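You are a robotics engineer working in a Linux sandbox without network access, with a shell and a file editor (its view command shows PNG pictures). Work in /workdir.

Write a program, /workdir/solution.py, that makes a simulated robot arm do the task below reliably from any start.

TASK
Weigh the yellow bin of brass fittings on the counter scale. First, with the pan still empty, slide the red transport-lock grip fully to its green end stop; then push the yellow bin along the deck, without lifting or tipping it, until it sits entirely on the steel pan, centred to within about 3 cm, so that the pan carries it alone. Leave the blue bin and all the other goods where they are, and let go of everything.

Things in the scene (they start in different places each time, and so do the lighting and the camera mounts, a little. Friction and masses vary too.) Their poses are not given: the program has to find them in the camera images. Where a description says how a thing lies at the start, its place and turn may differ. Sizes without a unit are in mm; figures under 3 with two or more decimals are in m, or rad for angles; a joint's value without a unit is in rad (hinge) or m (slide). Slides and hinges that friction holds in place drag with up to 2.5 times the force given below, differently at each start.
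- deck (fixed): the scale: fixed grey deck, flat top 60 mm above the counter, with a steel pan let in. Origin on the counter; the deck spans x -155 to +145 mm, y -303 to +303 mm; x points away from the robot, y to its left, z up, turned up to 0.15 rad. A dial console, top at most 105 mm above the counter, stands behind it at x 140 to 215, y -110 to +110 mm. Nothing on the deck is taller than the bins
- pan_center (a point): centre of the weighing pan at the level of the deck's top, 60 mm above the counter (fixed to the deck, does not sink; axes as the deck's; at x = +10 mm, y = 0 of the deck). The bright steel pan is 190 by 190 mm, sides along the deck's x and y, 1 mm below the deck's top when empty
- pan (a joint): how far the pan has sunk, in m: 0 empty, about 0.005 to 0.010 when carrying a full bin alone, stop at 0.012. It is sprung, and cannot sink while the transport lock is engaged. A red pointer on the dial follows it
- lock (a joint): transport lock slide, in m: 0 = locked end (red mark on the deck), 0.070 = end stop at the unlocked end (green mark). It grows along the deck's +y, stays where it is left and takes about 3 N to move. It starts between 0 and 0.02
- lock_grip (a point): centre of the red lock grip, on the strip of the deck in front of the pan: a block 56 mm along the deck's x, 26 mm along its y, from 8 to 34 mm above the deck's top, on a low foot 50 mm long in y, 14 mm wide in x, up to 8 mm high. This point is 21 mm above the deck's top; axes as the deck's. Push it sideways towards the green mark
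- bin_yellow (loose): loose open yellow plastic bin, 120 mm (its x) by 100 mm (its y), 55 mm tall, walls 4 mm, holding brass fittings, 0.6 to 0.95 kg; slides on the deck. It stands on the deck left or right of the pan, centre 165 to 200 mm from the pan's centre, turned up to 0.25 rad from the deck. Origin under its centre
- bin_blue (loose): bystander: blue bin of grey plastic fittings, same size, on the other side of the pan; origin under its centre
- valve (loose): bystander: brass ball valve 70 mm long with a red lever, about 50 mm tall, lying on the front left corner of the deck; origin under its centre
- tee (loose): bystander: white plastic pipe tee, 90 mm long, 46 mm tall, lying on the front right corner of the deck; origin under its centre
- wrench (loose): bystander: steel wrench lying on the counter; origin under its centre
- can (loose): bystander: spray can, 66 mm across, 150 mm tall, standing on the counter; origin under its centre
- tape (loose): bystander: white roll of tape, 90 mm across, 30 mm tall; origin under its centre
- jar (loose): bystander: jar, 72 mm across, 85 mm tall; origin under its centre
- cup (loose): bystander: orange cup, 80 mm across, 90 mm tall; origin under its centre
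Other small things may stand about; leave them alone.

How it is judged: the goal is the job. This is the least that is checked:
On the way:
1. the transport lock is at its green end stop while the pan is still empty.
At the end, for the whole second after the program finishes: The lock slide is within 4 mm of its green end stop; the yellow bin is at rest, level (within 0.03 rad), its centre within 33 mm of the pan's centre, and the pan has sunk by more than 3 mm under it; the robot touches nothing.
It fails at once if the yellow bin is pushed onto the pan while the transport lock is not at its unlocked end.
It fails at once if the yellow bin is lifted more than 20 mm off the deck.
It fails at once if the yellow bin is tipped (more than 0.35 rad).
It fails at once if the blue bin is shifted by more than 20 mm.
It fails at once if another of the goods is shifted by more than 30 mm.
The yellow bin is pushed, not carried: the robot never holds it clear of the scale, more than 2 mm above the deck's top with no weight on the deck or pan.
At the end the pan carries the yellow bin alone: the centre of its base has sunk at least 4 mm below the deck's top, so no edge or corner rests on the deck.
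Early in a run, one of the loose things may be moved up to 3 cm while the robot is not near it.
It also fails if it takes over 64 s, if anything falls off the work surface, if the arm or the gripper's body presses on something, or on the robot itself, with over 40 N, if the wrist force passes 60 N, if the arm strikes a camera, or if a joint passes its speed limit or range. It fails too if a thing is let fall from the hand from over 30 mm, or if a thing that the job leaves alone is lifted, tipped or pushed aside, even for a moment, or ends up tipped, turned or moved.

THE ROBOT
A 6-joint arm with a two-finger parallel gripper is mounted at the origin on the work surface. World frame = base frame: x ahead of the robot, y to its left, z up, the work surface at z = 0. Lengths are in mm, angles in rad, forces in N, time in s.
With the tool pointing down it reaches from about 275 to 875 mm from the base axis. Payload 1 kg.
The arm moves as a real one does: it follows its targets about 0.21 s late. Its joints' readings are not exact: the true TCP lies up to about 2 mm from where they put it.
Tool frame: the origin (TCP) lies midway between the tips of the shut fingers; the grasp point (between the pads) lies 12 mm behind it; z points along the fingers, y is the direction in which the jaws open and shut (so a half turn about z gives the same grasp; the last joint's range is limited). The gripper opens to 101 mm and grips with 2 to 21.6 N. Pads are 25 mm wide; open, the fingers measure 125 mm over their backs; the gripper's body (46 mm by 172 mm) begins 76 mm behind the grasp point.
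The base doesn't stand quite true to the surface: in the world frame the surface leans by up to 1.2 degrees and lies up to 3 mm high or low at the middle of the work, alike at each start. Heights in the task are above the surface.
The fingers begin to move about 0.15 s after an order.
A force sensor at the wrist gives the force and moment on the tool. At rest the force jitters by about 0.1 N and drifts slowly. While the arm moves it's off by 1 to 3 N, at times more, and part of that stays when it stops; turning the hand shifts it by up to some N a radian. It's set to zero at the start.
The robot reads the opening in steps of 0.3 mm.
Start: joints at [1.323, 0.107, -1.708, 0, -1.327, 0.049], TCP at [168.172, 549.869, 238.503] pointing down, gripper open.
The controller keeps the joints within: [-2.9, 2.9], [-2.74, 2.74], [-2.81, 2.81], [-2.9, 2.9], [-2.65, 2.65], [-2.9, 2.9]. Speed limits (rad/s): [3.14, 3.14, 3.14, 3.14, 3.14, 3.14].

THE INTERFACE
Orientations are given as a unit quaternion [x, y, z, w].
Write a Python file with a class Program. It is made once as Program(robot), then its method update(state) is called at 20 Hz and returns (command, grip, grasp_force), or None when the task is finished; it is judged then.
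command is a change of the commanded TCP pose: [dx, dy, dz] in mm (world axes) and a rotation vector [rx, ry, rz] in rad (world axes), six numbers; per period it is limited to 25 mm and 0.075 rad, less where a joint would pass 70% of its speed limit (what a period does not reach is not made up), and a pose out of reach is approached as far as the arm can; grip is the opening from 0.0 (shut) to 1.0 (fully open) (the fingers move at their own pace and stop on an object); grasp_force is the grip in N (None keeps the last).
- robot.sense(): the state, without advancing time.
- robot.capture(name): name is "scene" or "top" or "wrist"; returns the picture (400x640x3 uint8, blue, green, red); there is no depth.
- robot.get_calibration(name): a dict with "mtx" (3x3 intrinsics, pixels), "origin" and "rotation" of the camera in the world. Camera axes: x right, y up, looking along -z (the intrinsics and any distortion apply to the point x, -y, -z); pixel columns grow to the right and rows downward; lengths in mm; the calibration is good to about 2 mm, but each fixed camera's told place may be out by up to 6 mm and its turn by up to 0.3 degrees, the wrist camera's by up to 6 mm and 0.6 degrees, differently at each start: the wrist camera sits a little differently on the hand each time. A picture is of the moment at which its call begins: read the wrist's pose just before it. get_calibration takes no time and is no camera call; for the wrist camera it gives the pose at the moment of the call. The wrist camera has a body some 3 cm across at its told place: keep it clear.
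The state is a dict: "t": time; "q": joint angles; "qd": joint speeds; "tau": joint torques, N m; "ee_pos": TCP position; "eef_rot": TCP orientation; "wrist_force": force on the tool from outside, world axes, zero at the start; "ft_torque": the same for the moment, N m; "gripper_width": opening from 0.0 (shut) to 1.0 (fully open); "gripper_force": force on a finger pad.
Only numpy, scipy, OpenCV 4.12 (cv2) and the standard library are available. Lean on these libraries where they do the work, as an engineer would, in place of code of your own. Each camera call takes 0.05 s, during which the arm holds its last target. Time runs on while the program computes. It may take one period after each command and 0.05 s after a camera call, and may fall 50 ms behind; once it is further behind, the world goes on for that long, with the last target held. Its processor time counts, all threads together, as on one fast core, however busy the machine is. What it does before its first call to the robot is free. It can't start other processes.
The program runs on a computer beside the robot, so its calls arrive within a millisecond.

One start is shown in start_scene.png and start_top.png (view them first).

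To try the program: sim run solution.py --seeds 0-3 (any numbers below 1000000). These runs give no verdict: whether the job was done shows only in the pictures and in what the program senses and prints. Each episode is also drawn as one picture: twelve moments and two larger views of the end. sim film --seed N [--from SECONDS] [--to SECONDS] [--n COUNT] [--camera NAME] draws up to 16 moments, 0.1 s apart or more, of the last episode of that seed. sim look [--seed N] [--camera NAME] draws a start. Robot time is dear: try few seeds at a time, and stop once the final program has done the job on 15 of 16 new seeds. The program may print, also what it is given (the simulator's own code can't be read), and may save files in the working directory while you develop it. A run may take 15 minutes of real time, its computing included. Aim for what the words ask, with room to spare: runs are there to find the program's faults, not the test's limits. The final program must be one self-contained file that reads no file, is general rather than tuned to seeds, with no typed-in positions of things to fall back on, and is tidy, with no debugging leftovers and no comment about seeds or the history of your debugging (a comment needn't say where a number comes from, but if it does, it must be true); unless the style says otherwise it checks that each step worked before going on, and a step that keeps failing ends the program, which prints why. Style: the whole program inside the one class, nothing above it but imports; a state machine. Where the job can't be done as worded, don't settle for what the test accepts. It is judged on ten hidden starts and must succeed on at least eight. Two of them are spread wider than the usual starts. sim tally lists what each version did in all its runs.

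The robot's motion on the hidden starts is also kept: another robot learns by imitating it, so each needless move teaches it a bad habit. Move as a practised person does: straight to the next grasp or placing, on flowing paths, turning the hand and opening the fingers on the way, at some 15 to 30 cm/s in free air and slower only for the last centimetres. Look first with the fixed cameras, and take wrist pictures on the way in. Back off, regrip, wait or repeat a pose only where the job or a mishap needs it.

View /workdir/start_scene.png

View /workdir/start_top.png

```bash
cd /workdir; ls -la; sim --help; sim run --help; sim look --help; nproc; python3 -V
```

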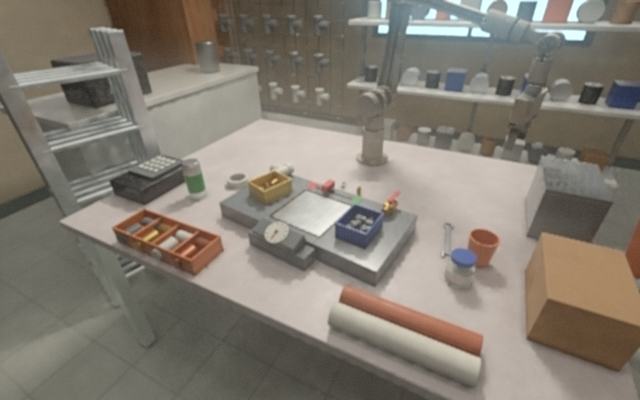

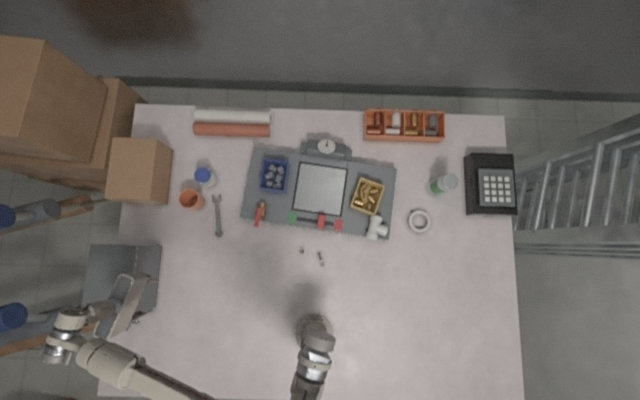

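```text
total 628
drwxr-xr-x  3 agent agent   4096 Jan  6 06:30 .
drwxr-xr-x 23 root  root    4096 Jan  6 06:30 ..
drwxr-xr-x  2 agent agent   4096 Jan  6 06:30 pics
-rw-r--r--  1 agent agent 325685 Jan  1  1970 start_scene.png
-rw-r--r--  1 agent agent 301603 Jan  1  1970 start_top.png
usage: sim [-h] {run,look,film,tally} ...

positional arguments:
  {run,look,film,tally}

options:
  -h, --help            show this help message and exit
usage: sim run [-h] [--seeds SEEDS] [--film] program

positional arguments:
  program

options:
  -h, --help     show this help message and exit
  --seeds SEEDS
  --film
usage: sim look [-h] [--seed SEED] [--camera CAMERA]

options:
  -h, --help       show this help message and exit
  --seed SEED
  --camera CAMERA
4
Python 3.13.15
```

```bash
cd /workdir; mkdir -p data; cat > probe.py <<'E'
import numpy as np, cv2, pickle, time, os
class Program:
    def __init__(s, robot):
        s.r=robot
    def update(s, st):
        d={'st':st}
        for n in ['top','scene','wrist']:
            d[n+'_cal']=s.r.get_calibration(n); d[n]=s.r.capture(n)
        k=len([f for f in os.listdir('data') if f.startswith('p')])
        pickle.dump(d,open(f'data/p{k}.pkl','wb'))
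        if k==0:
            print(st)
            for n in ['top','scene','wrist']: print(n,d[n+'_cal'])
        return None
E
sim run probe.py --seeds 0; ls data pics; sim look --seed 1 --camera top; sim tally
```

```text
seed 0: ran (1.45 s)
  peaks (forces smoothed over 0.04 s; joint_speed as a share of its limit): {'wrist_N': 0.52, 'joint_speed': 0.01}
  printed:
    {'t': 0.0, 'q': array([ 1.32292546,  0.11623006, -1.72196922,  0.00261328, -1.32679818,
            0.04894231]), 'qd': array([ 1.18964833e-03,  1.34037973e-02, -2.10272260e-02,  3.43415811e-03,
           -4.53217038e-03,  1.66353165e-05]), 'tau': array([ -0.04977043, -16.12413336,  13.66867655,  -0.6592657 ,
            -0.08686265,   0.02136416]), 'ee_pos': array([165.86361607, 543.69601467, 225.46307611]), 'eef_rot': array([ 0.80402958,  0.59447279, -0.00985615,  0.00643384]), 'wrist_force': array([0., 0., 0.]), 'ft_torque': array([-8.65814297e-05, -1.21822838e-03,  7.36919014e-04]), 'gripper_force': 0.0, 'gripper_width': 0.9991066110780227}
    top {'mtx': array([[289.48129059,   0.        , 318.48035623],
           [  0.        , 289.48129059, 199.09916495],
           [  0.        ,   0.        ,   1.        ]]), 'origin': array([ 339.59202822,   -7.68091314, 1201.75925755]), 'rotation': array([-0.05912914,  0.06746043,  0.70646247, -0.70204246])}
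    scene {'mtx': array([[324.67627868,   0.        , 322.58184577],
           [  0.        , 324.67627868, 198.03141407],
           [  0.        ,   0.        ,   1.        ]]), 'origin': array([1321.23288305,  452.27285596,  693.68661828]), 'rotation': array([0.23404584, 0.40480464, 0.76595631, 0.44121047])}
    wrist {'mtx': array([[332.90752544,   0.        , 321.93796424],
           [  0.        , 332.90752544, 203.02946873],
           [  0.        ,   0.        ,   1.        ]]), 'origin': array([199.95662291, 616.74912809, 369.96711318]), 'rotation': array([-0.15586881,  0.02424443, -0.14626654,  0.97658754])}
1 run
data:
p0.pkl

pics:
picture: /workdir/pics/look_1.png
version 1, probe.py: 1 runs, on seeds 0; peak wrist force 0 N, highest fall 0 mm, largest shift of a thing to be left alone 0 mm
The program as it stands hasn't run.
```

```bash
cd /workdir; sim run probe.py --seeds 1-7 | grep -v peaks; cat > v.py <<'E'
import pickle,cv2,numpy as np
from scipy.spatial.transform import Rotation as R
ims=[]
for k in range(8):
    d=pickle.load(open(f'data/p{k}.pkl','rb'))
    print(d['top_cal']['origin'],d['scene_cal']['origin'],d['st']['ee_pos'], R.from_quat(d['st']['eef_rot']).inv().apply(d['wrist_cal']['origin']-d['st']['ee_pos']))
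    ims.append(cv2.resize(d['top'][100:280,200:440],None,fx=3,fy=3,interpolation=cv2.INTER_CUBIC))
cv2.imwrite('pics/a.png',np.vstack([np.hstack(ims[i:i+2]) for i in (0,2,4,6)]))
d=pickle.load(open(f'data/p0.pkl','rb'))
print((R.from_quat(d['st']['eef_rot']).inv()*R.from_quat(d['wrist_cal']['rotation'])).as_matrix(), R.from_quat(d['st']['eef_rot']).as_matrix())
cv2.imwrite('pics/b.png',np.vstack([d['wrist'],d['scene']]))
E
python3 v.py
```

View /workdir/pics/a.png

View /workdir/pics/b.png

```text
seed 1: ran (1.45 s)
seed 2: ran (1.45 s)
seed 3: ran (1.45 s)
seed 4: ran (1.45 s)
seed 5: ran (1.45 s)
seed 6: ran (1.45 s)
seed 7: ran (1.45 s)
7 run
[ 339.59202822   -7.68091314 1201.75925755] [1321.23288305  452.27285596  693.68661828] [165.86361607 543.69601467 225.46307611] [  76.41959454   10.9836936  -146.35542787]
[ 322.14134864    3.08991914 1222.76403807] [1323.92558539  430.4982333   655.50841292] [165.85208005 543.68293768 225.42810119] [  76.42734693   10.98845389 -146.40012001]
[ 346.6167417     3.3052997  1228.91763606] [1339.73099549  442.86708473  680.7701408 ] [165.84142903 543.69325299 225.4239847 ] [  76.42251369   11.00291751 -146.39967523]
[ 323.20649465   -9.98046658 1226.27348704] [1337.30108407  467.94549211  680.18043346] [165.83675779 543.69314109 225.43101597] [  76.42672056   10.9985981  -146.39654105]
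[ 333.58446448   20.09438499 1227.88326543] [1340.50361513  458.29510349  679.34770295] [165.82312208 543.68980579 225.43642963] [  76.41875374   11.0156318  -146.4020234 ]
[ 332.07093563   14.84810259 1213.68834732] [1327.52750391  439.93529959  679.65937982] [165.85255702 543.68956677 225.44707867] [  76.41817167   11.00109914 -146.38247049]
[ 318.89570412   -6.4873888  1206.87835243] [1315.37938192  434.72448273  654.82987592] [165.87272522 543.67735965 225.42582627] [  76.43174245   10.96923549 -146.40365251]
[ 359.24412196  -11.12617404 1216.27073177] [1322.87581289  446.40420771  686.27838927] [165.86372137 543.66846016 225.44837808] [  76.43801273   10.96839075 -146.37934893]
[[-1.17319984e-04  9.57293991e-01  2.89116242e-01]
 [ 9.99999918e-01  3.41034125e-07  4.04659051e-04]
 [ 3.87279080e-04  2.89116266e-01 -9.57293913e-01]] [[ 0.29300991  0.95607424 -0.00819978]
 [ 0.95582059 -0.2931214  -0.02206442]
 [-0.02349875 -0.00137242 -0.99972292]]
```

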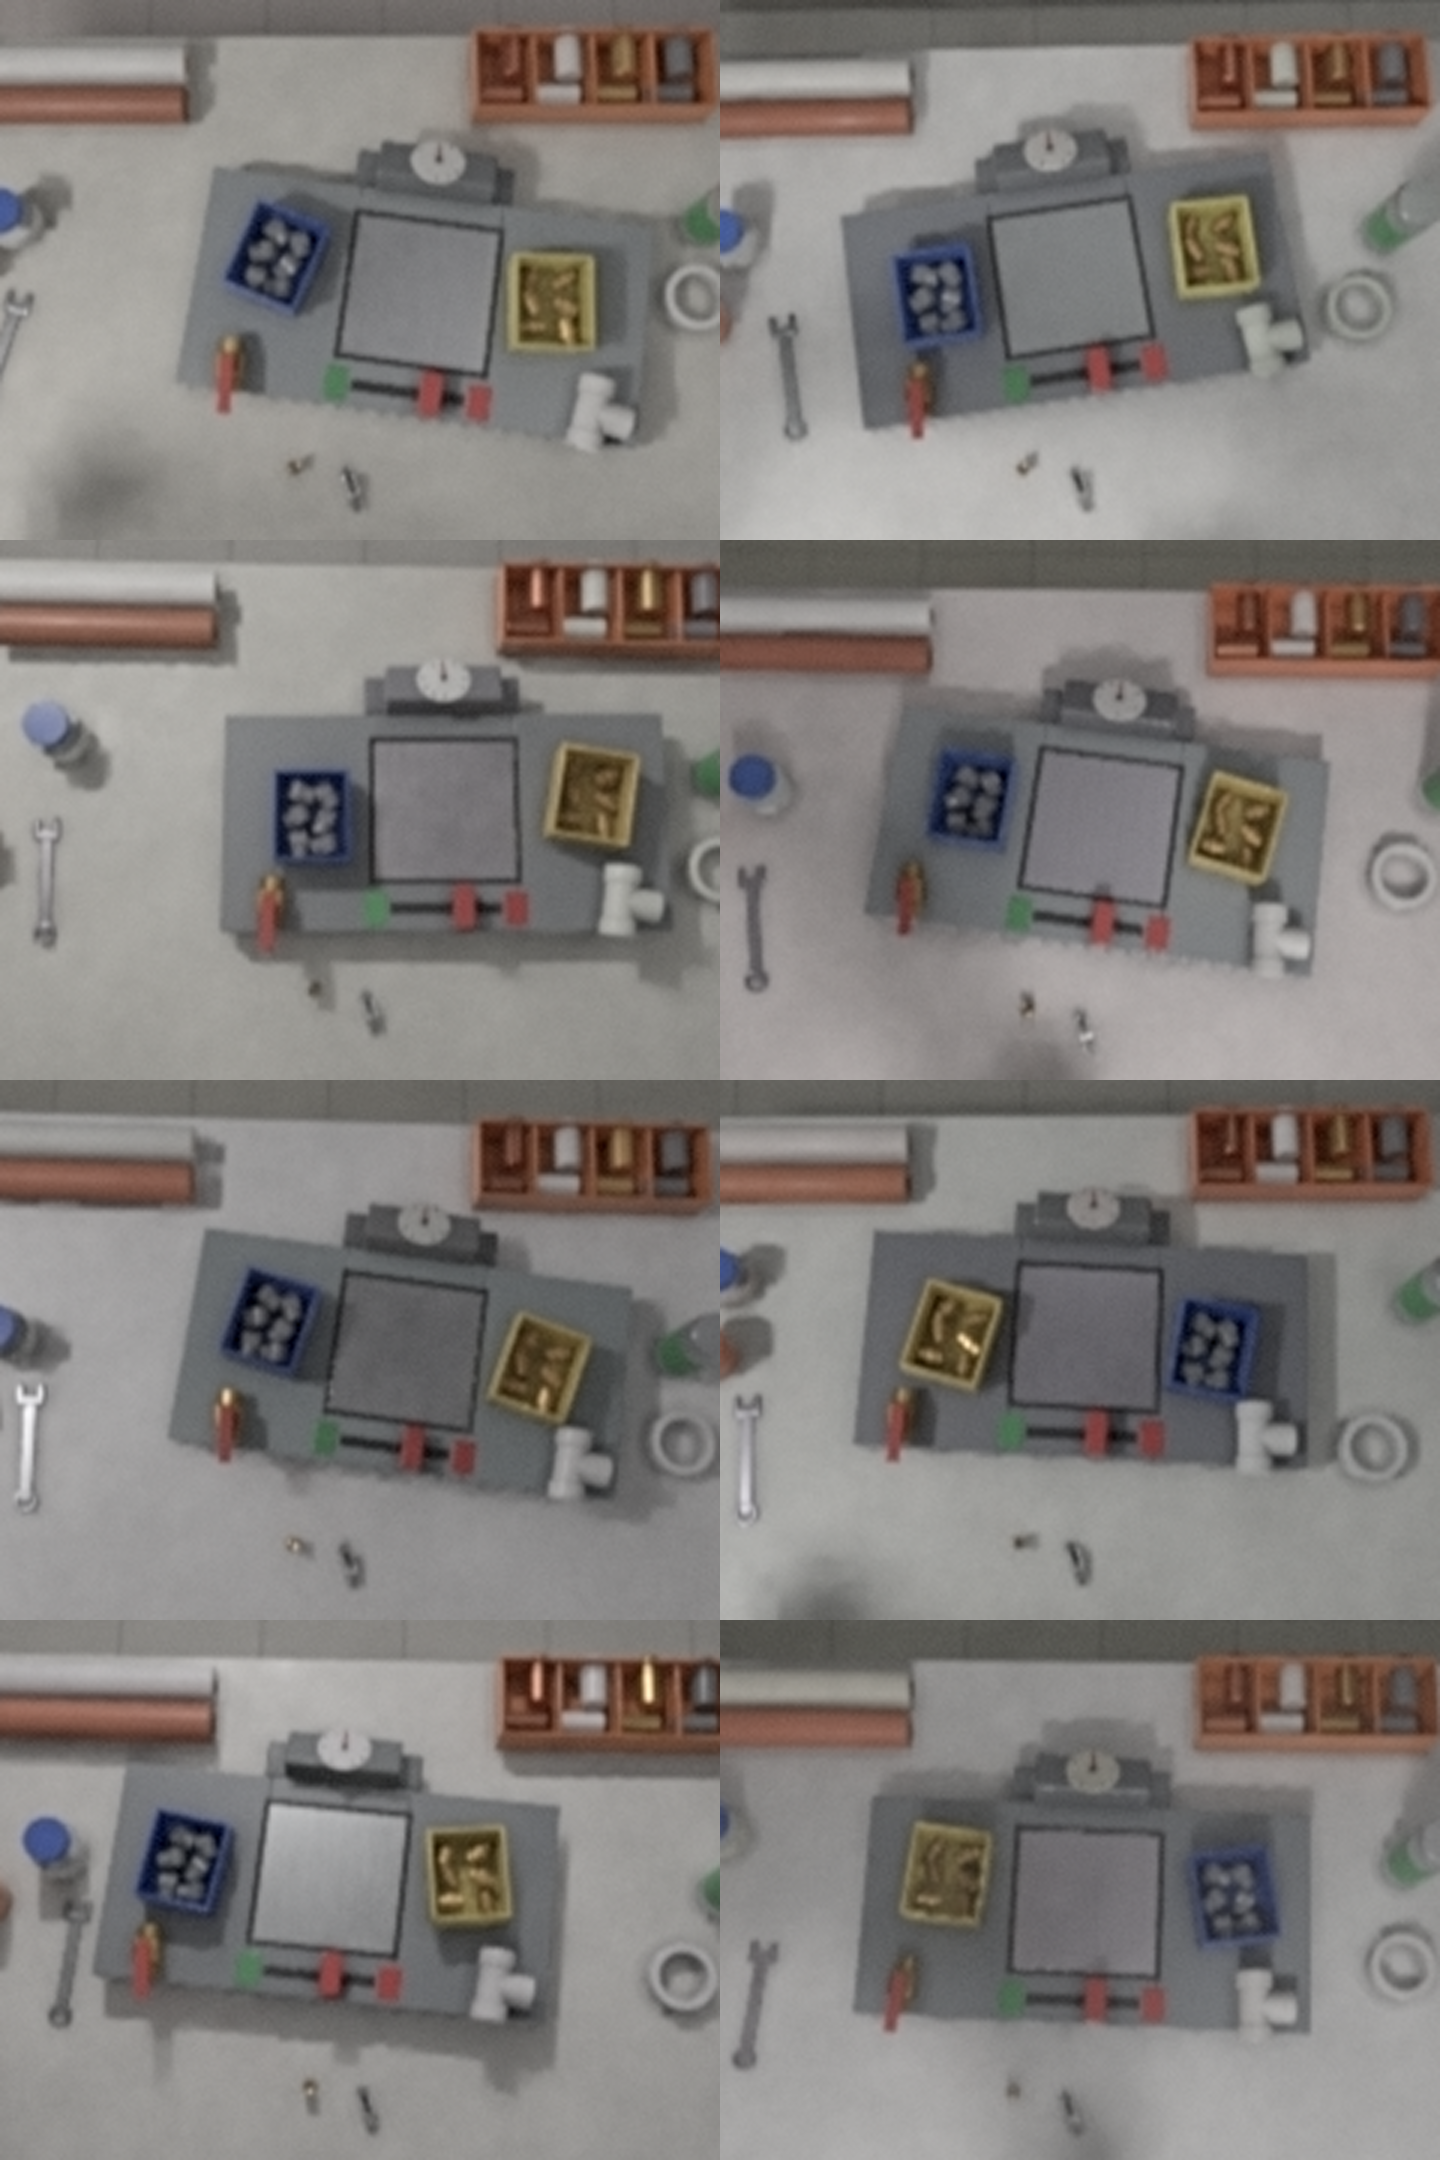

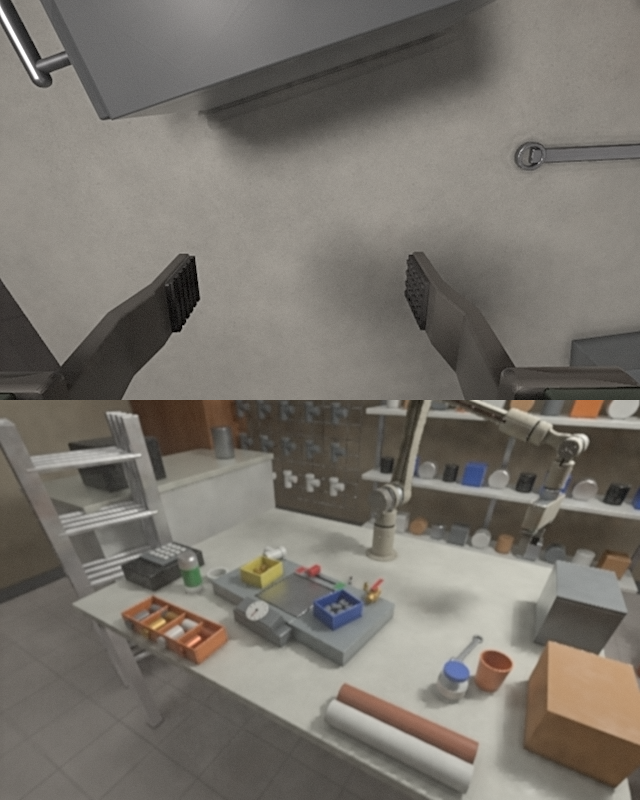

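```bash
cd /workdir; cat > off1.py <<'E'
import pickle,cv2,numpy as np,time
from scipy.spatial.transform import Rotation as R
from scipy.optimize import minimize
from scipy.ndimage import map_coordinates
def proj(c,P):
    p=R.from_quat(c['rotation']).inv().apply(P.reshape(-1,3)-c['origin'])*[1,-1,-1]
    u=p@c['mtx'].T
    return (u[:,:2]/u[:,2:]).reshape(P.shape[:-1]+(2,))
def W(pose,xy,z):
    c,s=np.cos(pose[2]),np.sin(pose[2])
    q=xy@np.array([[c,s],[-s,c]])+pose[:2]
    return np.concatenate([q,np.full(q.shape[:-1]+(1,),z)],-1)
def rect(im,c,pose,hx,hy,z,step):
    X,Y=np.meshgrid(np.arange(hx,-hx-.1,-step),np.arange(hy,-hy-.1,-step),indexing='ij')
    uv=proj(c,W(np.array(pose,float),np.stack([X,Y],-1),z)).astype('f4')
    return cv2.remap(im,uv,None,cv2.INTER_CUBIC)
def ring(h):
    t=np.linspace(-h*.9,h*.9,30);o=np.full(30,h)
    return np.vstack([np.c_[t,o],np.c_[t,-o],np.c_[o,t],np.c_[-o,t]])
if __name__=='__main__':
  out=[]
  for k in range(8):
    d=pickle.load(open(f'data/p{k}.pkl','rb'));im=d['top'];c=d['top_cal']
    g=cv2.cvtColor(im,cv2.COLOR_BGR2GRAY).astype('f4')
    bh=cv2.morphologyEx(np.log(g+10),cv2.MORPH_BLACKHAT,np.ones((5,5)))
    v=rect(bh,c,(550,0,0),350,400,60,4)
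    best=[]
    for a in np.arange(-.3,.31,.04):
        T=np.zeros((71,71),'f4');p=W(np.array([0,0,a]),np.array([[1,1],[1,-1],[-1,-1],[-1,1]])*97.,0)[:,:2]
        cv2.polylines(T,[np.int32((35-p[:,::-1]/4)*16)],True,1,1,shift=4)
        m=cv2.matchTemplate(v,cv2.GaussianBlur(T,(3,3),0),cv2.TM_CCOEFF_NORMED);_,s,_,l=cv2.minMaxLoc(m)
        best.append((s,900-4*(l[1]+35),400-4*(l[0]+35),a))
    b=max(best)
    f=lambda p:-map_coordinates(cv2.GaussianBlur(bh,(0,0),.7),proj(c,W(np.array([p[0],p[1],p[2]/100]),ring(p[3]),60)).T[::-1],order=3).mean()
    x0=np.array([b[1],b[2],b[3]*100,97]);r=minimize(f,x0,method='Nelder-Mead',options={'initial_simplex':np.vstack([x0,x0+2*np.eye(4)]),'xatol':.05})
    print(np.round(b,2),r.x.round(2),r.fun)
    out.append(rect(im,c,(r.x[0],r.x[1],r.x[2]/100),200,350,60,1))
  cv2.imwrite('pics/a.png',np.vstack([np.hstack(out[i:i+2]) for i in (0,2,4,6)]))
E
python3 off1.py
```

View /workdir/pics/a.png

```text
[ 5.50e-01  5.56e+02 -1.08e+02 -1.40e-01] [ 554.61 -107.24  -14.81   99.66] -0.3803384006023407
[5.30e-01 5.76e+02 0.00e+00 1.40e-01] [574.02   2.26  13.74  99.77] -0.3161082863807678
[ 5.60e-01  5.68e+02 -1.16e+02  2.00e-02] [ 569.71 -114.25    2.29   99.77] -0.33977973461151123
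[ 5.40e-01  5.64e+02 -3.60e+01 -1.40e-01] [564.25 -36.67 -13.1   98.83] -0.3852282762527466
[ 5.60e-01  5.92e+02 -8.80e+01 -1.00e-01] [591.11 -88.07 -12.52  99.51] -0.34335312247276306
[ 4.10e-01  5.96e+02 -3.20e+01 -6.00e-02] [595.02 -32.48  -6.85  99.67] -0.32814866304397583
[ 5.2e-01  6.0e+02  4.0e+01 -1.0e-01] [597.96  40.06  -7.88  99.99] -0.3273874819278717
[ 5.90e-01  5.72e+02 -3.60e+01 -2.00e-02] [573.47 -36.76  -3.18 100.06] -0.26966267824172974
```

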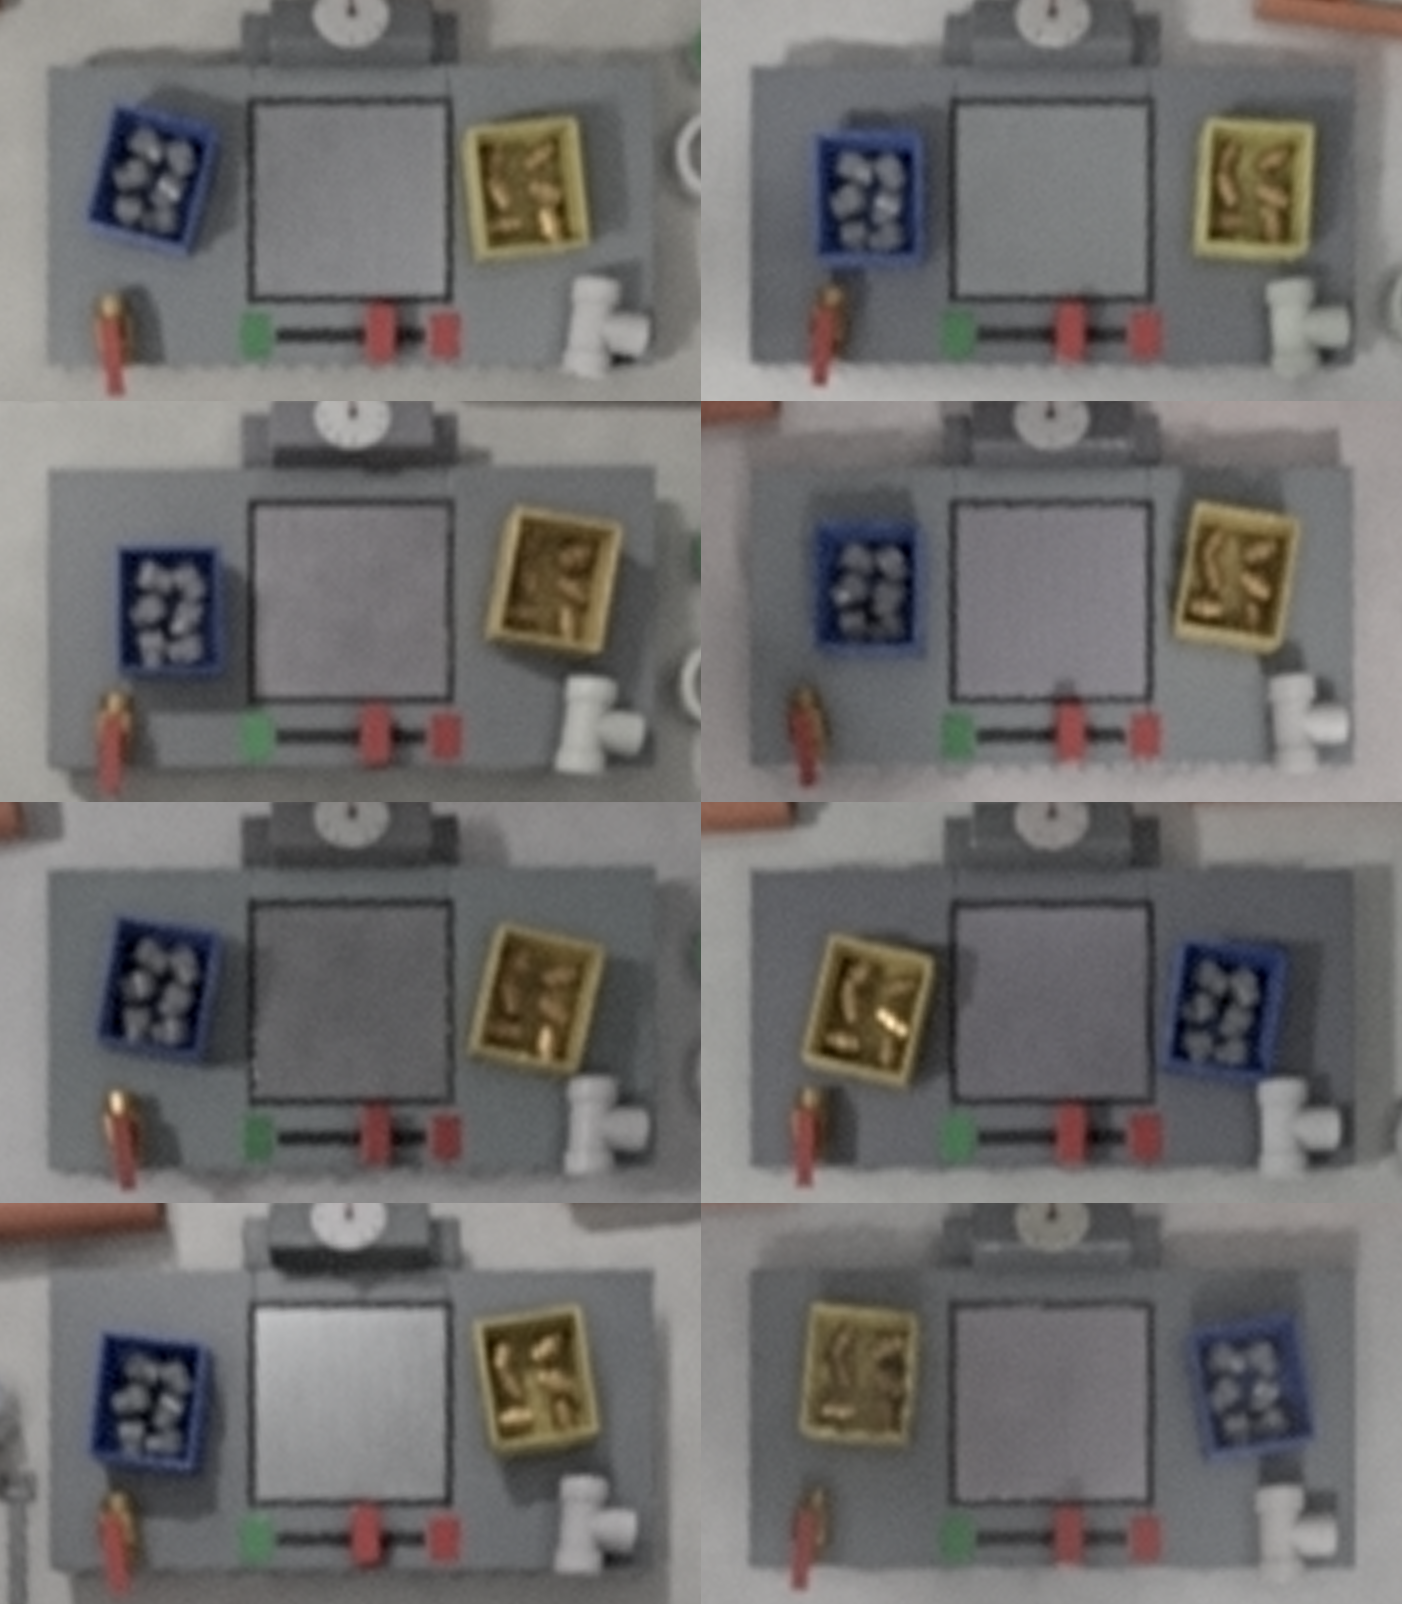

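```bash
cd /workdir; cat > solution.py <<'E'
import cv2
import numpy as np
from scipy.ndimage import gaussian_filter1d
from scipy.optimize import least_squares
from scipy.spatial.transform import Rotation


class Program:
    PERIOD = 0.05
    DECK_Z = 60.0
    OUTLINE = 99.7
    BIN = (60.0, 50.0, 60.0, 115.0)
    GRIP = (28.0, 13.0, 68.0, 94.0)
    LOCK_X = -135.0
    ACCEL = 600.0

    def __init__(self, robot):
        self.robot = robot
        self.step = self.survey
        self.opening = 1.0
        self.target = None

    def update(self, state):
        self.state = state
        if self.target is None:
            self.target = self.hand()
            self.sent = self.target[:3].copy()
            self.sent_rot = Rotation.from_quat(state["eef_rot"])
        self.step()
        if self.step is None:
            return None
        move = self.limit(self.target[:3] - self.sent, 24.0)
        upright = Rotation.from_euler("xz", [np.pi, self.target[3] + np.pi / 2])
        turn = self.limit((upright * self.sent_rot.inv()).as_rotvec(), 0.05)
        self.sent += move
        self.sent_rot = Rotation.from_rotvec(turn) * self.sent_rot
        return np.r_[move, turn], self.opening, 15.0

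    def survey(self):
        view = self.look("top")
        self.pan = self.find_pan(view)
        self.bin = self.find_bin(view)
        self.grip = self.find_grip(view)
        g = self.relative(self.pan, self.grip)
        print(self.pan, self.relative(self.pan, self.bin), g)
        self.gy = g[1]
        at = lambda y, z: self.hand_at(self.pan, self.LOCK_X, y, z)
        self.opening = 0.0
        self.plan([(at(g[1] - 45, 95), 280), (at(g[1] - 45, 20), 150), (at(0, 20), 60)])
        self.step = self.to_lock

    def to_lock(self):
        if self.follow():
            self.step = self.slide
            self.n = 0

    def slide(self):
        axis = self.axes(self.pan)[1]
        f = -self.state["wrist_force"][:2] @ axis
        self.target[:2] += axis * 0.75
        if f > 16 or self.relative(self.pan, self.target)[1] > 35:
            y = self.relative(self.pan, self.hand())[1]
            print("stop", y, f)
            at = lambda y, z: self.hand_at(self.pan, self.LOCK_X, y, z)
            self.side = s = np.sign(self.relative(self.pan, self.bin)[1])
            b = lambda y, z: self.hand_at(self.bin, 0, s * y, z)
            self.plan([(at(y - 12, 22), 100), (at(y - 14, 95), 200), (b(85, 95), 250), (b(85, 22), 150), (b(62, 22), 50),
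                       (b(40, 22), 60), (self.hand_at(self.pan, 0, s * 62, 22), 80)])
            self.step = self.push

    def push(self):
        if self.state["ee_pos"][2] > 110:
            self.opening = 0.5
        if self.follow():
            s = self.side
            self.plan([(self.hand_at(self.pan, 0, s * 80, 22), 100), (self.hand_at(self.pan, 0, s * 85, 110), 200)])
            self.step = self.leave

    def leave(self):
        if self.follow():
            self.n += 1
            if self.n > 8:
                self.step = None

    # motion
    def hand(self):
        x = Rotation.from_quat(self.state["eef_rot"]).apply([1, 0, 0])
        return np.r_[self.state["ee_pos"], np.arctan2(-x[0], x[1])]

    def hand_at(self, frame, x, y, height):
        return np.r_[frame[:2] + np.array([x, y]) @ self.axes(frame), self.DECK_Z + height, frame[-1]]

    def plan(self, legs, speed=0.0):
        corners = np.array([self.target] + [pose for pose, _ in legs])
        lengths = np.maximum(np.linalg.norm(np.diff(corners[:, :3], axis=0), axis=1), 1e-3)
        points, caps = [corners[:1]], [[legs[0][1]]]
        u = np.linspace(0, 1, 30)[1:, None]
        for i, (corner, cap) in enumerate(legs):
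            if i == len(legs) - 1:
                points.append(points[-1][-1] + u * (corner - points[-1][-1]))
                caps.append(np.full(len(u), cap))
                break
            enter = corner + (corners[i] - corner) * min(0.49, 50 / lengths[i])
            leave = corner + (corners[i + 2] - corner) * min(0.49, 50 / lengths[i + 1])
            points.append(points[-1][-1] + u * (enter - points[-1][-1]))
            points.append((1 - u) ** 2 * enter + 2 * u * (1 - u) * corner + u ** 2 * leave)
            caps += [np.full(len(u), cap), cap + u[:, 0] * (legs[i + 1][1] - cap)]
        points, v = np.vstack(points), np.concatenate(caps).astype(float)
        steps = np.diff(points[:, :3], axis=0)
        ds = np.maximum(np.linalg.norm(steps, axis=1), 1e-6)
        bend = np.linalg.norm(np.diff(steps / ds[:, None], axis=0), axis=1) * 2 / (ds[1:] + ds[:-1])
        v[1:-1] = np.minimum(v[1:-1], np.sqrt(1.5 * self.ACCEL / (bend + 1e-9)))
        v[0], v[-1] = speed, 0.0
        for i in range(len(ds)):
            v[i + 1] = min(v[i + 1], np.sqrt(v[i] ** 2 + 2 * self.ACCEL * ds[i]))
        for i in reversed(range(len(ds))):
            v[i] = min(v[i], np.sqrt(v[i + 1] ** 2 + 2 * self.ACCEL * ds[i]))
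        self.path, self.times = points, np.r_[0, np.cumsum(2 * ds / (v[1:] + v[:-1]))]
        self.clock = 0.0

    def follow(self):
        self.clock += self.PERIOD
        self.target = np.array([np.interp(self.clock, self.times, column) for column in self.path.T])
        return self.clock >= self.times[-1]

    # geometry
    @staticmethod
    def limit(vector, size):
        return vector * min(1.0, size / (np.linalg.norm(vector) + 1e-9))

    @staticmethod
    def axes(pose):
        c, s = np.cos(pose[-1]), np.sin(pose[-1])
        return np.array([[c, s], [-s, c]])

    def relative(self, frame, pose):
        return np.r_[self.axes(frame) @ (pose[:2] - frame[:2]), pose[-1] - frame[-1]]

    def compose(self, frame, pose):
        return np.r_[frame[:2] + pose[:2] @ self.axes(frame), frame[-1] + pose[-1]]

    # vision
    def look(self, name):
        view = dict(self.robot.get_calibration(name))
        view["image"] = self.robot.capture(name)
        return view

    def sample(self, view, frame, xy, z):
        world = np.empty(xy.shape[:-1] + (3,))
        world[..., :2] = xy @ self.axes(frame) + frame[:2]
        world[..., 2] = z
        rays = (world - view["origin"]) @ Rotation.from_quat(view["rotation"]).as_matrix() * [1, -1, -1]
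        pixels = (rays @ view["mtx"].T)[..., :2] / np.maximum(rays[..., 2:], 1e-3)
        colour = cv2.remap(view["image"], pixels.astype(np.float32), None, cv2.INTER_LINEAR, borderMode=cv2.BORDER_REPLICATE)
        seen = ((pixels >= 0) & (pixels <= np.array(view["image"].shape[1::-1]) - 1)).all(axis=-1)
        return colour.astype(np.float32), seen

    @staticmethod
    def grid(half_x, half_y, cell):
        return np.stack(np.meshgrid(np.arange(-half_x, half_x + 1, cell), np.arange(-half_y, half_y + 1, cell), indexing="ij"), -1).astype(float)

    @staticmethod
    def brightness(c):
        return np.log(c.mean(axis=-1) + 10)

    @staticmethod
    def yellowness(c):
        return np.clip((np.minimum(c[..., 1], c[..., 2]) - c[..., 0]) / (c.sum(axis=-1) + 30) / 0.12, 0, 1)

    @staticmethod
    def redness(c):
        return np.clip((c[..., 2] - np.maximum(c[..., 0], c[..., 1])) / (c.sum(axis=-1) + 30) / 0.2, 0, 1)

    def match(self, picture, cell, half_x, half_y, turns, filled):
        reach = int(np.hypot(half_x, half_y) / cell) + 2
        best = (-1.0, None, None)
        for turn in turns:
            corners = np.array([[1, 1], [1, -1], [-1, -1], [-1, 1]]) * [half_x, half_y] @ self.axes([turn])
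            corners = [np.int32((corners[:, ::-1] / cell + reach) * 16)]
            shape = np.zeros((2 * reach + 1,) * 2, np.float32)
            if filled:
                cv2.fillPoly(shape, corners, 1, shift=4)
            else:
                cv2.polylines(shape, corners, True, 1, shift=4)
            scores = cv2.matchTemplate(picture, cv2.GaussianBlur(shape, (3, 3), 0), cv2.TM_CCOEFF)
            _, score, _, (col, row) = cv2.minMaxLoc(scores)
            score /= shape.sum()
            if score > best[0]:
                best = (score, (row + reach, col + reach), turn)
        return best

    def find_pan(self, view):
        cells = self.grid(380, 440, 4) + [575, 0]
        light = self.brightness(self.sample(view, np.zeros(3), cells, self.DECK_Z)[0])
        lines = np.minimum(cv2.morphologyEx(light, cv2.MORPH_BLACKHAT, np.ones((5, 5))), 0.4)
        _, index, turn = self.match(lines, 4, self.OUTLINE, self.OUTLINE, np.arange(-0.32, 0.33, 0.04), False)
        return self.fit_pan(view, np.r_[cells[index], turn])

    def find_bin(self, view):
        cells = self.grid(180, 360, 4)
        yellow = self.yellowness(self.sample(view, self.pan, cells, self.BIN[3])[0])
        _, index, turn = self.match(yellow, 4, *self.BIN[:2], np.arange(-0.48, 0.49, 0.08), True)
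        return self.fit_box(view, self.compose(self.pan, np.r_[cells[index], turn]), self.BIN, self.yellowness, 14)

    def find_grip(self, view):
        cells = self.grid(16, 62, 1) + [self.LOCK_X, 0]
        red = self.redness(self.sample(view, self.pan, cells, self.GRIP[3])[0]).mean(axis=0)
        y = cells[0, np.argmax(np.convolve(red, np.ones(27), "same")), 1]
        return self.fit_box(view, self.compose(self.pan, np.array([self.LOCK_X, y, 0])), self.GRIP, self.redness, 10)

    def fit_pan(self, view, guess):
        def dark_line(colour):
            light = gaussian_filter1d(self.brightness(colour), 3, axis=1)
            return np.minimum(np.roll(light, 14, axis=1), np.roll(light, -14, axis=1)) - light
        return self.fit(view, guess, (self.OUTLINE, self.OUTLINE, self.DECK_Z, self.DECK_Z), dark_line, 18, 0.12)

    def fit_box(self, view, guess, box, hue, reach):
        def colour_edge(colour):
            return -gaussian_filter1d(hue(colour), 3, axis=1, order=1)
        return self.fit(view, guess, box, colour_edge, reach, 0.025)

    def fit(self, view, pose, box, response, reach, threshold):
        count = 20
        normals = np.repeat([[1.0, 0], [0, 1], [-1, 0], [0, -1]], count, axis=0)
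        along = np.tile(np.linspace(-0.85, 0.85, count), 4)[:, None]
        points = (normals + along * normals[:, ::-1]) * box[:2]
        lever = np.c_[normals, (points[:, 0] * normals[:, 1] - points[:, 1] * normals[:, 0]) / 100]
        for search in (reach, 6):
            offsets = np.arange(-search - 7, search + 7.1, 0.5)
            eye = self.axes(pose) @ (view["origin"][:2] - pose[:2])
            z = np.where(((eye - points) * normals).sum(axis=1) > 0, box[2], box[3])
            colour, seen = self.sample(view, pose, points[:, None] + offsets[:, None] * normals[:, None], z[:, None])
            strength = (response(colour) * seen)[:, 14:-14]
            found = strength.max(axis=1) > threshold
            if found.sum() < count:
                return None
            gap = offsets[14:-14][strength.argmax(axis=1)]
            change = np.zeros(3)
            for scale in (8, 4, 2, 1.5, 1.5, 1.5):
                weight = found / (1 + ((lever @ change - gap) / scale) ** 2)
                change = np.linalg.solve(lever.T * weight @ lever + 0.01 * np.eye(3), lever.T * weight @ gap)
            pose = self.compose(pose, change / [1, 1, 100])
        good = (found & (abs(lever @ change - gap) < 3)).reshape(4, count).sum(axis=1)
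        self.dbg = good, np.round([np.median((gap - lever @ change)[i * count:(i + 1) * count]) for i in range(4)], 1)
        return pose
E
cat > off2.py <<'E'
import pickle,numpy as np,time
from solution import Program
np.set_printoptions(precision=2,suppress=True,linewidth=200)
for k in range(8):
    d=pickle.load(open(f'data/p{k}.pkl','rb'));v=dict(d['top_cal'],image=d['top'])
    p=Program(None);t=time.process_time()
    p.pan=p.find_pan(v);print(p.pan,p.dbg)
    b=p.find_bin(v);print('   ',p.relative(p.pan,b),p.dbg)
    b=p.find_grip(v);print('   ',p.relative(p.pan,b),p.dbg,time.process_time()-t)
E
python3 off2.py
cat > devtail.py <<'E'

import pickle, os, time
Base=Program
class Program(Base):
    EXTRA=EXTRA_N
    def __init__(s,r):
        super().__init__(r); s.log=[]; s.views=[]; s.k=0
        np.set_printoptions(precision=2,suppress=True,linewidth=200)
    def look(s,name):
        v=super().look(name); s.views.append(dict(v,name=name,t=s.state['t'],st=s.state,step=s.step.__name__,pan=getattr(s,'pan',None),bin=getattr(s,'bin',None))); return v
    def update(s,st):
        name=s.step.__name__
        t0=time.process_time()
        out=super().update(st); s.k+=1
        s.log.append(dict(st,step=name,target=s.target.copy(),sent=s.sent.copy(),pan=getattr(s,'pan',None),cpu=time.process_time()-t0))
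        if out is not None and s.EXTRA and s.k%s.EXTRA==0: s.look('wrist')
        if out is None:
            for n in ('wrist','scene','top'):
                s.views.append(dict(Base.look(s,n),name=n,t=st['t'],st=st,step='end',pan=s.pan,bin=s.bin))
            k=len([f for f in os.listdir('data') if f.startswith('r')])
            pickle.dump((s.log,s.views),open(f'data/r{k}.pkl','wb')); print('saved',k)
        return out
E
cat > dev.sh <<'E'
cat solution.py > dev.py; sed "s/EXTRA_N/${2:-0}/" devtail.py >> dev.py; sim run dev.py --seeds $1
E
```

```text
[ 554.48 -107.42   -0.15] (array([20, 20, 20, 20]), array([ 0. ,  0.5, -0. ,  0.5]))
    [  13.89 -176.36    0.06] (array([11, 10, 15, 13]), array([-2.1, -3.2, -1.4, -2.2]))
    [-130.85  -32.34    0.05] (array([20, 12, 11, 20]), array([0.5, 0.8, 1.5, 0.9])) 0.0897489010000001
[574.01   2.24   0.14] (array([20, 20, 20, 20]), array([0.5, 1. , 0.5, 0.5]))
    [  10.45 -205.49   -0.06] (array([17, 20,  0, 14]), array([-0.2, -1.5, -5. , -2.2]))
    [-129.66  -20.52   -0.  ] (array([20,  2, 10, 12]), array([0.2, 5.8, 1.1, 2.2])) 0.07552456999999979
[ 569.7  -114.12    0.02] (array([20, 20, 20, 20]), array([0.1, 0.7, 0.4, 1. ]))
    [   3.47 -201.43   -0.18] (array([18,  0,  1, 17]), array([-0.5, -4.5, -4.1, -1.3]))
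    [-138.87  -24.95    0.12] (array([ 0,  4, 13,  9]), array([ 5.7,  3.4, -0.2,  1.8])) 0.08038466100000008
[564.19 -36.73  -0.13] (array([20, 20, 20, 20]), array([-0.5, -0.4, -0.5, -0.6]))
    [  24.37 -173.74   -0.17] (array([13, 19,  0, 18]), array([-0.4, -0.3, -6.3, -0.4]))
    [-129.34  -17.88    0.05] (array([20, 14, 13, 12]), array([ 0.1,  1.1, -0.1,  1.4])) 0.03798127600000001
[590.85 -87.78  -0.12] (array([20, 18, 20, 20]), array([-0.5,  0.5, -0.8,  0.2]))
    [ -16.47 -185.12   -0.23] (array([16, 17,  0, 19]), array([ 0.1, -0.8, -5.1, -1.9]))
    [-131.23  -27.66    0.12] (array([16,  9, 11, 17]), array([ 1.1, -0.5,  1.3, -0.7])) 0.040966994999999784
[595.27 -32.56  -0.07] (array([20, 19, 20, 20]), array([ 0. ,  0.5, -0. ,  0.5]))
    [ -9.58 168.97  -0.24] (array([13, 18, 16, 19]), array([-2.2, -1.1, -1.9, -0.9]))
    [-131.03  -24.24   -0.03] (array([19,  5, 17, 16]), array([0.7, 3.3, 0.3, 1.6])) 0.04300492999999994
[598.16  40.13  -0.08] (array([20, 20, 20, 20]), array([1.4, 0.7, 1.6, 1. ]))
    [   7.36 -191.59    0.16] (array([18, 17, 12,  1]), array([-0.2, -0.1, -0.8, -3.1]))
    [-135.25  -18.88    0.1 ] (array([ 8,  7, 18, 12]), array([3.3, 4. , 1.3, 2.6])) 0.06266919400000015
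[573.07 -36.75  -0.03] (array([16, 20, 20, 20]), array([1.9, 1. , 1.1, 1. ]))
Traceback (most recent call last):
  File "/workdir/off2.py", line 8, in <module>
    b=p.find_bin(v);print('   ',p.relative(p.pan,b),p.dbg)
                                ~~~~~~~~~~^^^^^^^^^
  File "/workdir/solution.py", line 137, in relative
    return np.r_[self.axes(frame) @ (pose[:2] - frame[:2]), pose[-1] - frame[-1]]
                                     ~~~~^^^^
TypeError: 'NoneType' object is not subscriptable
```

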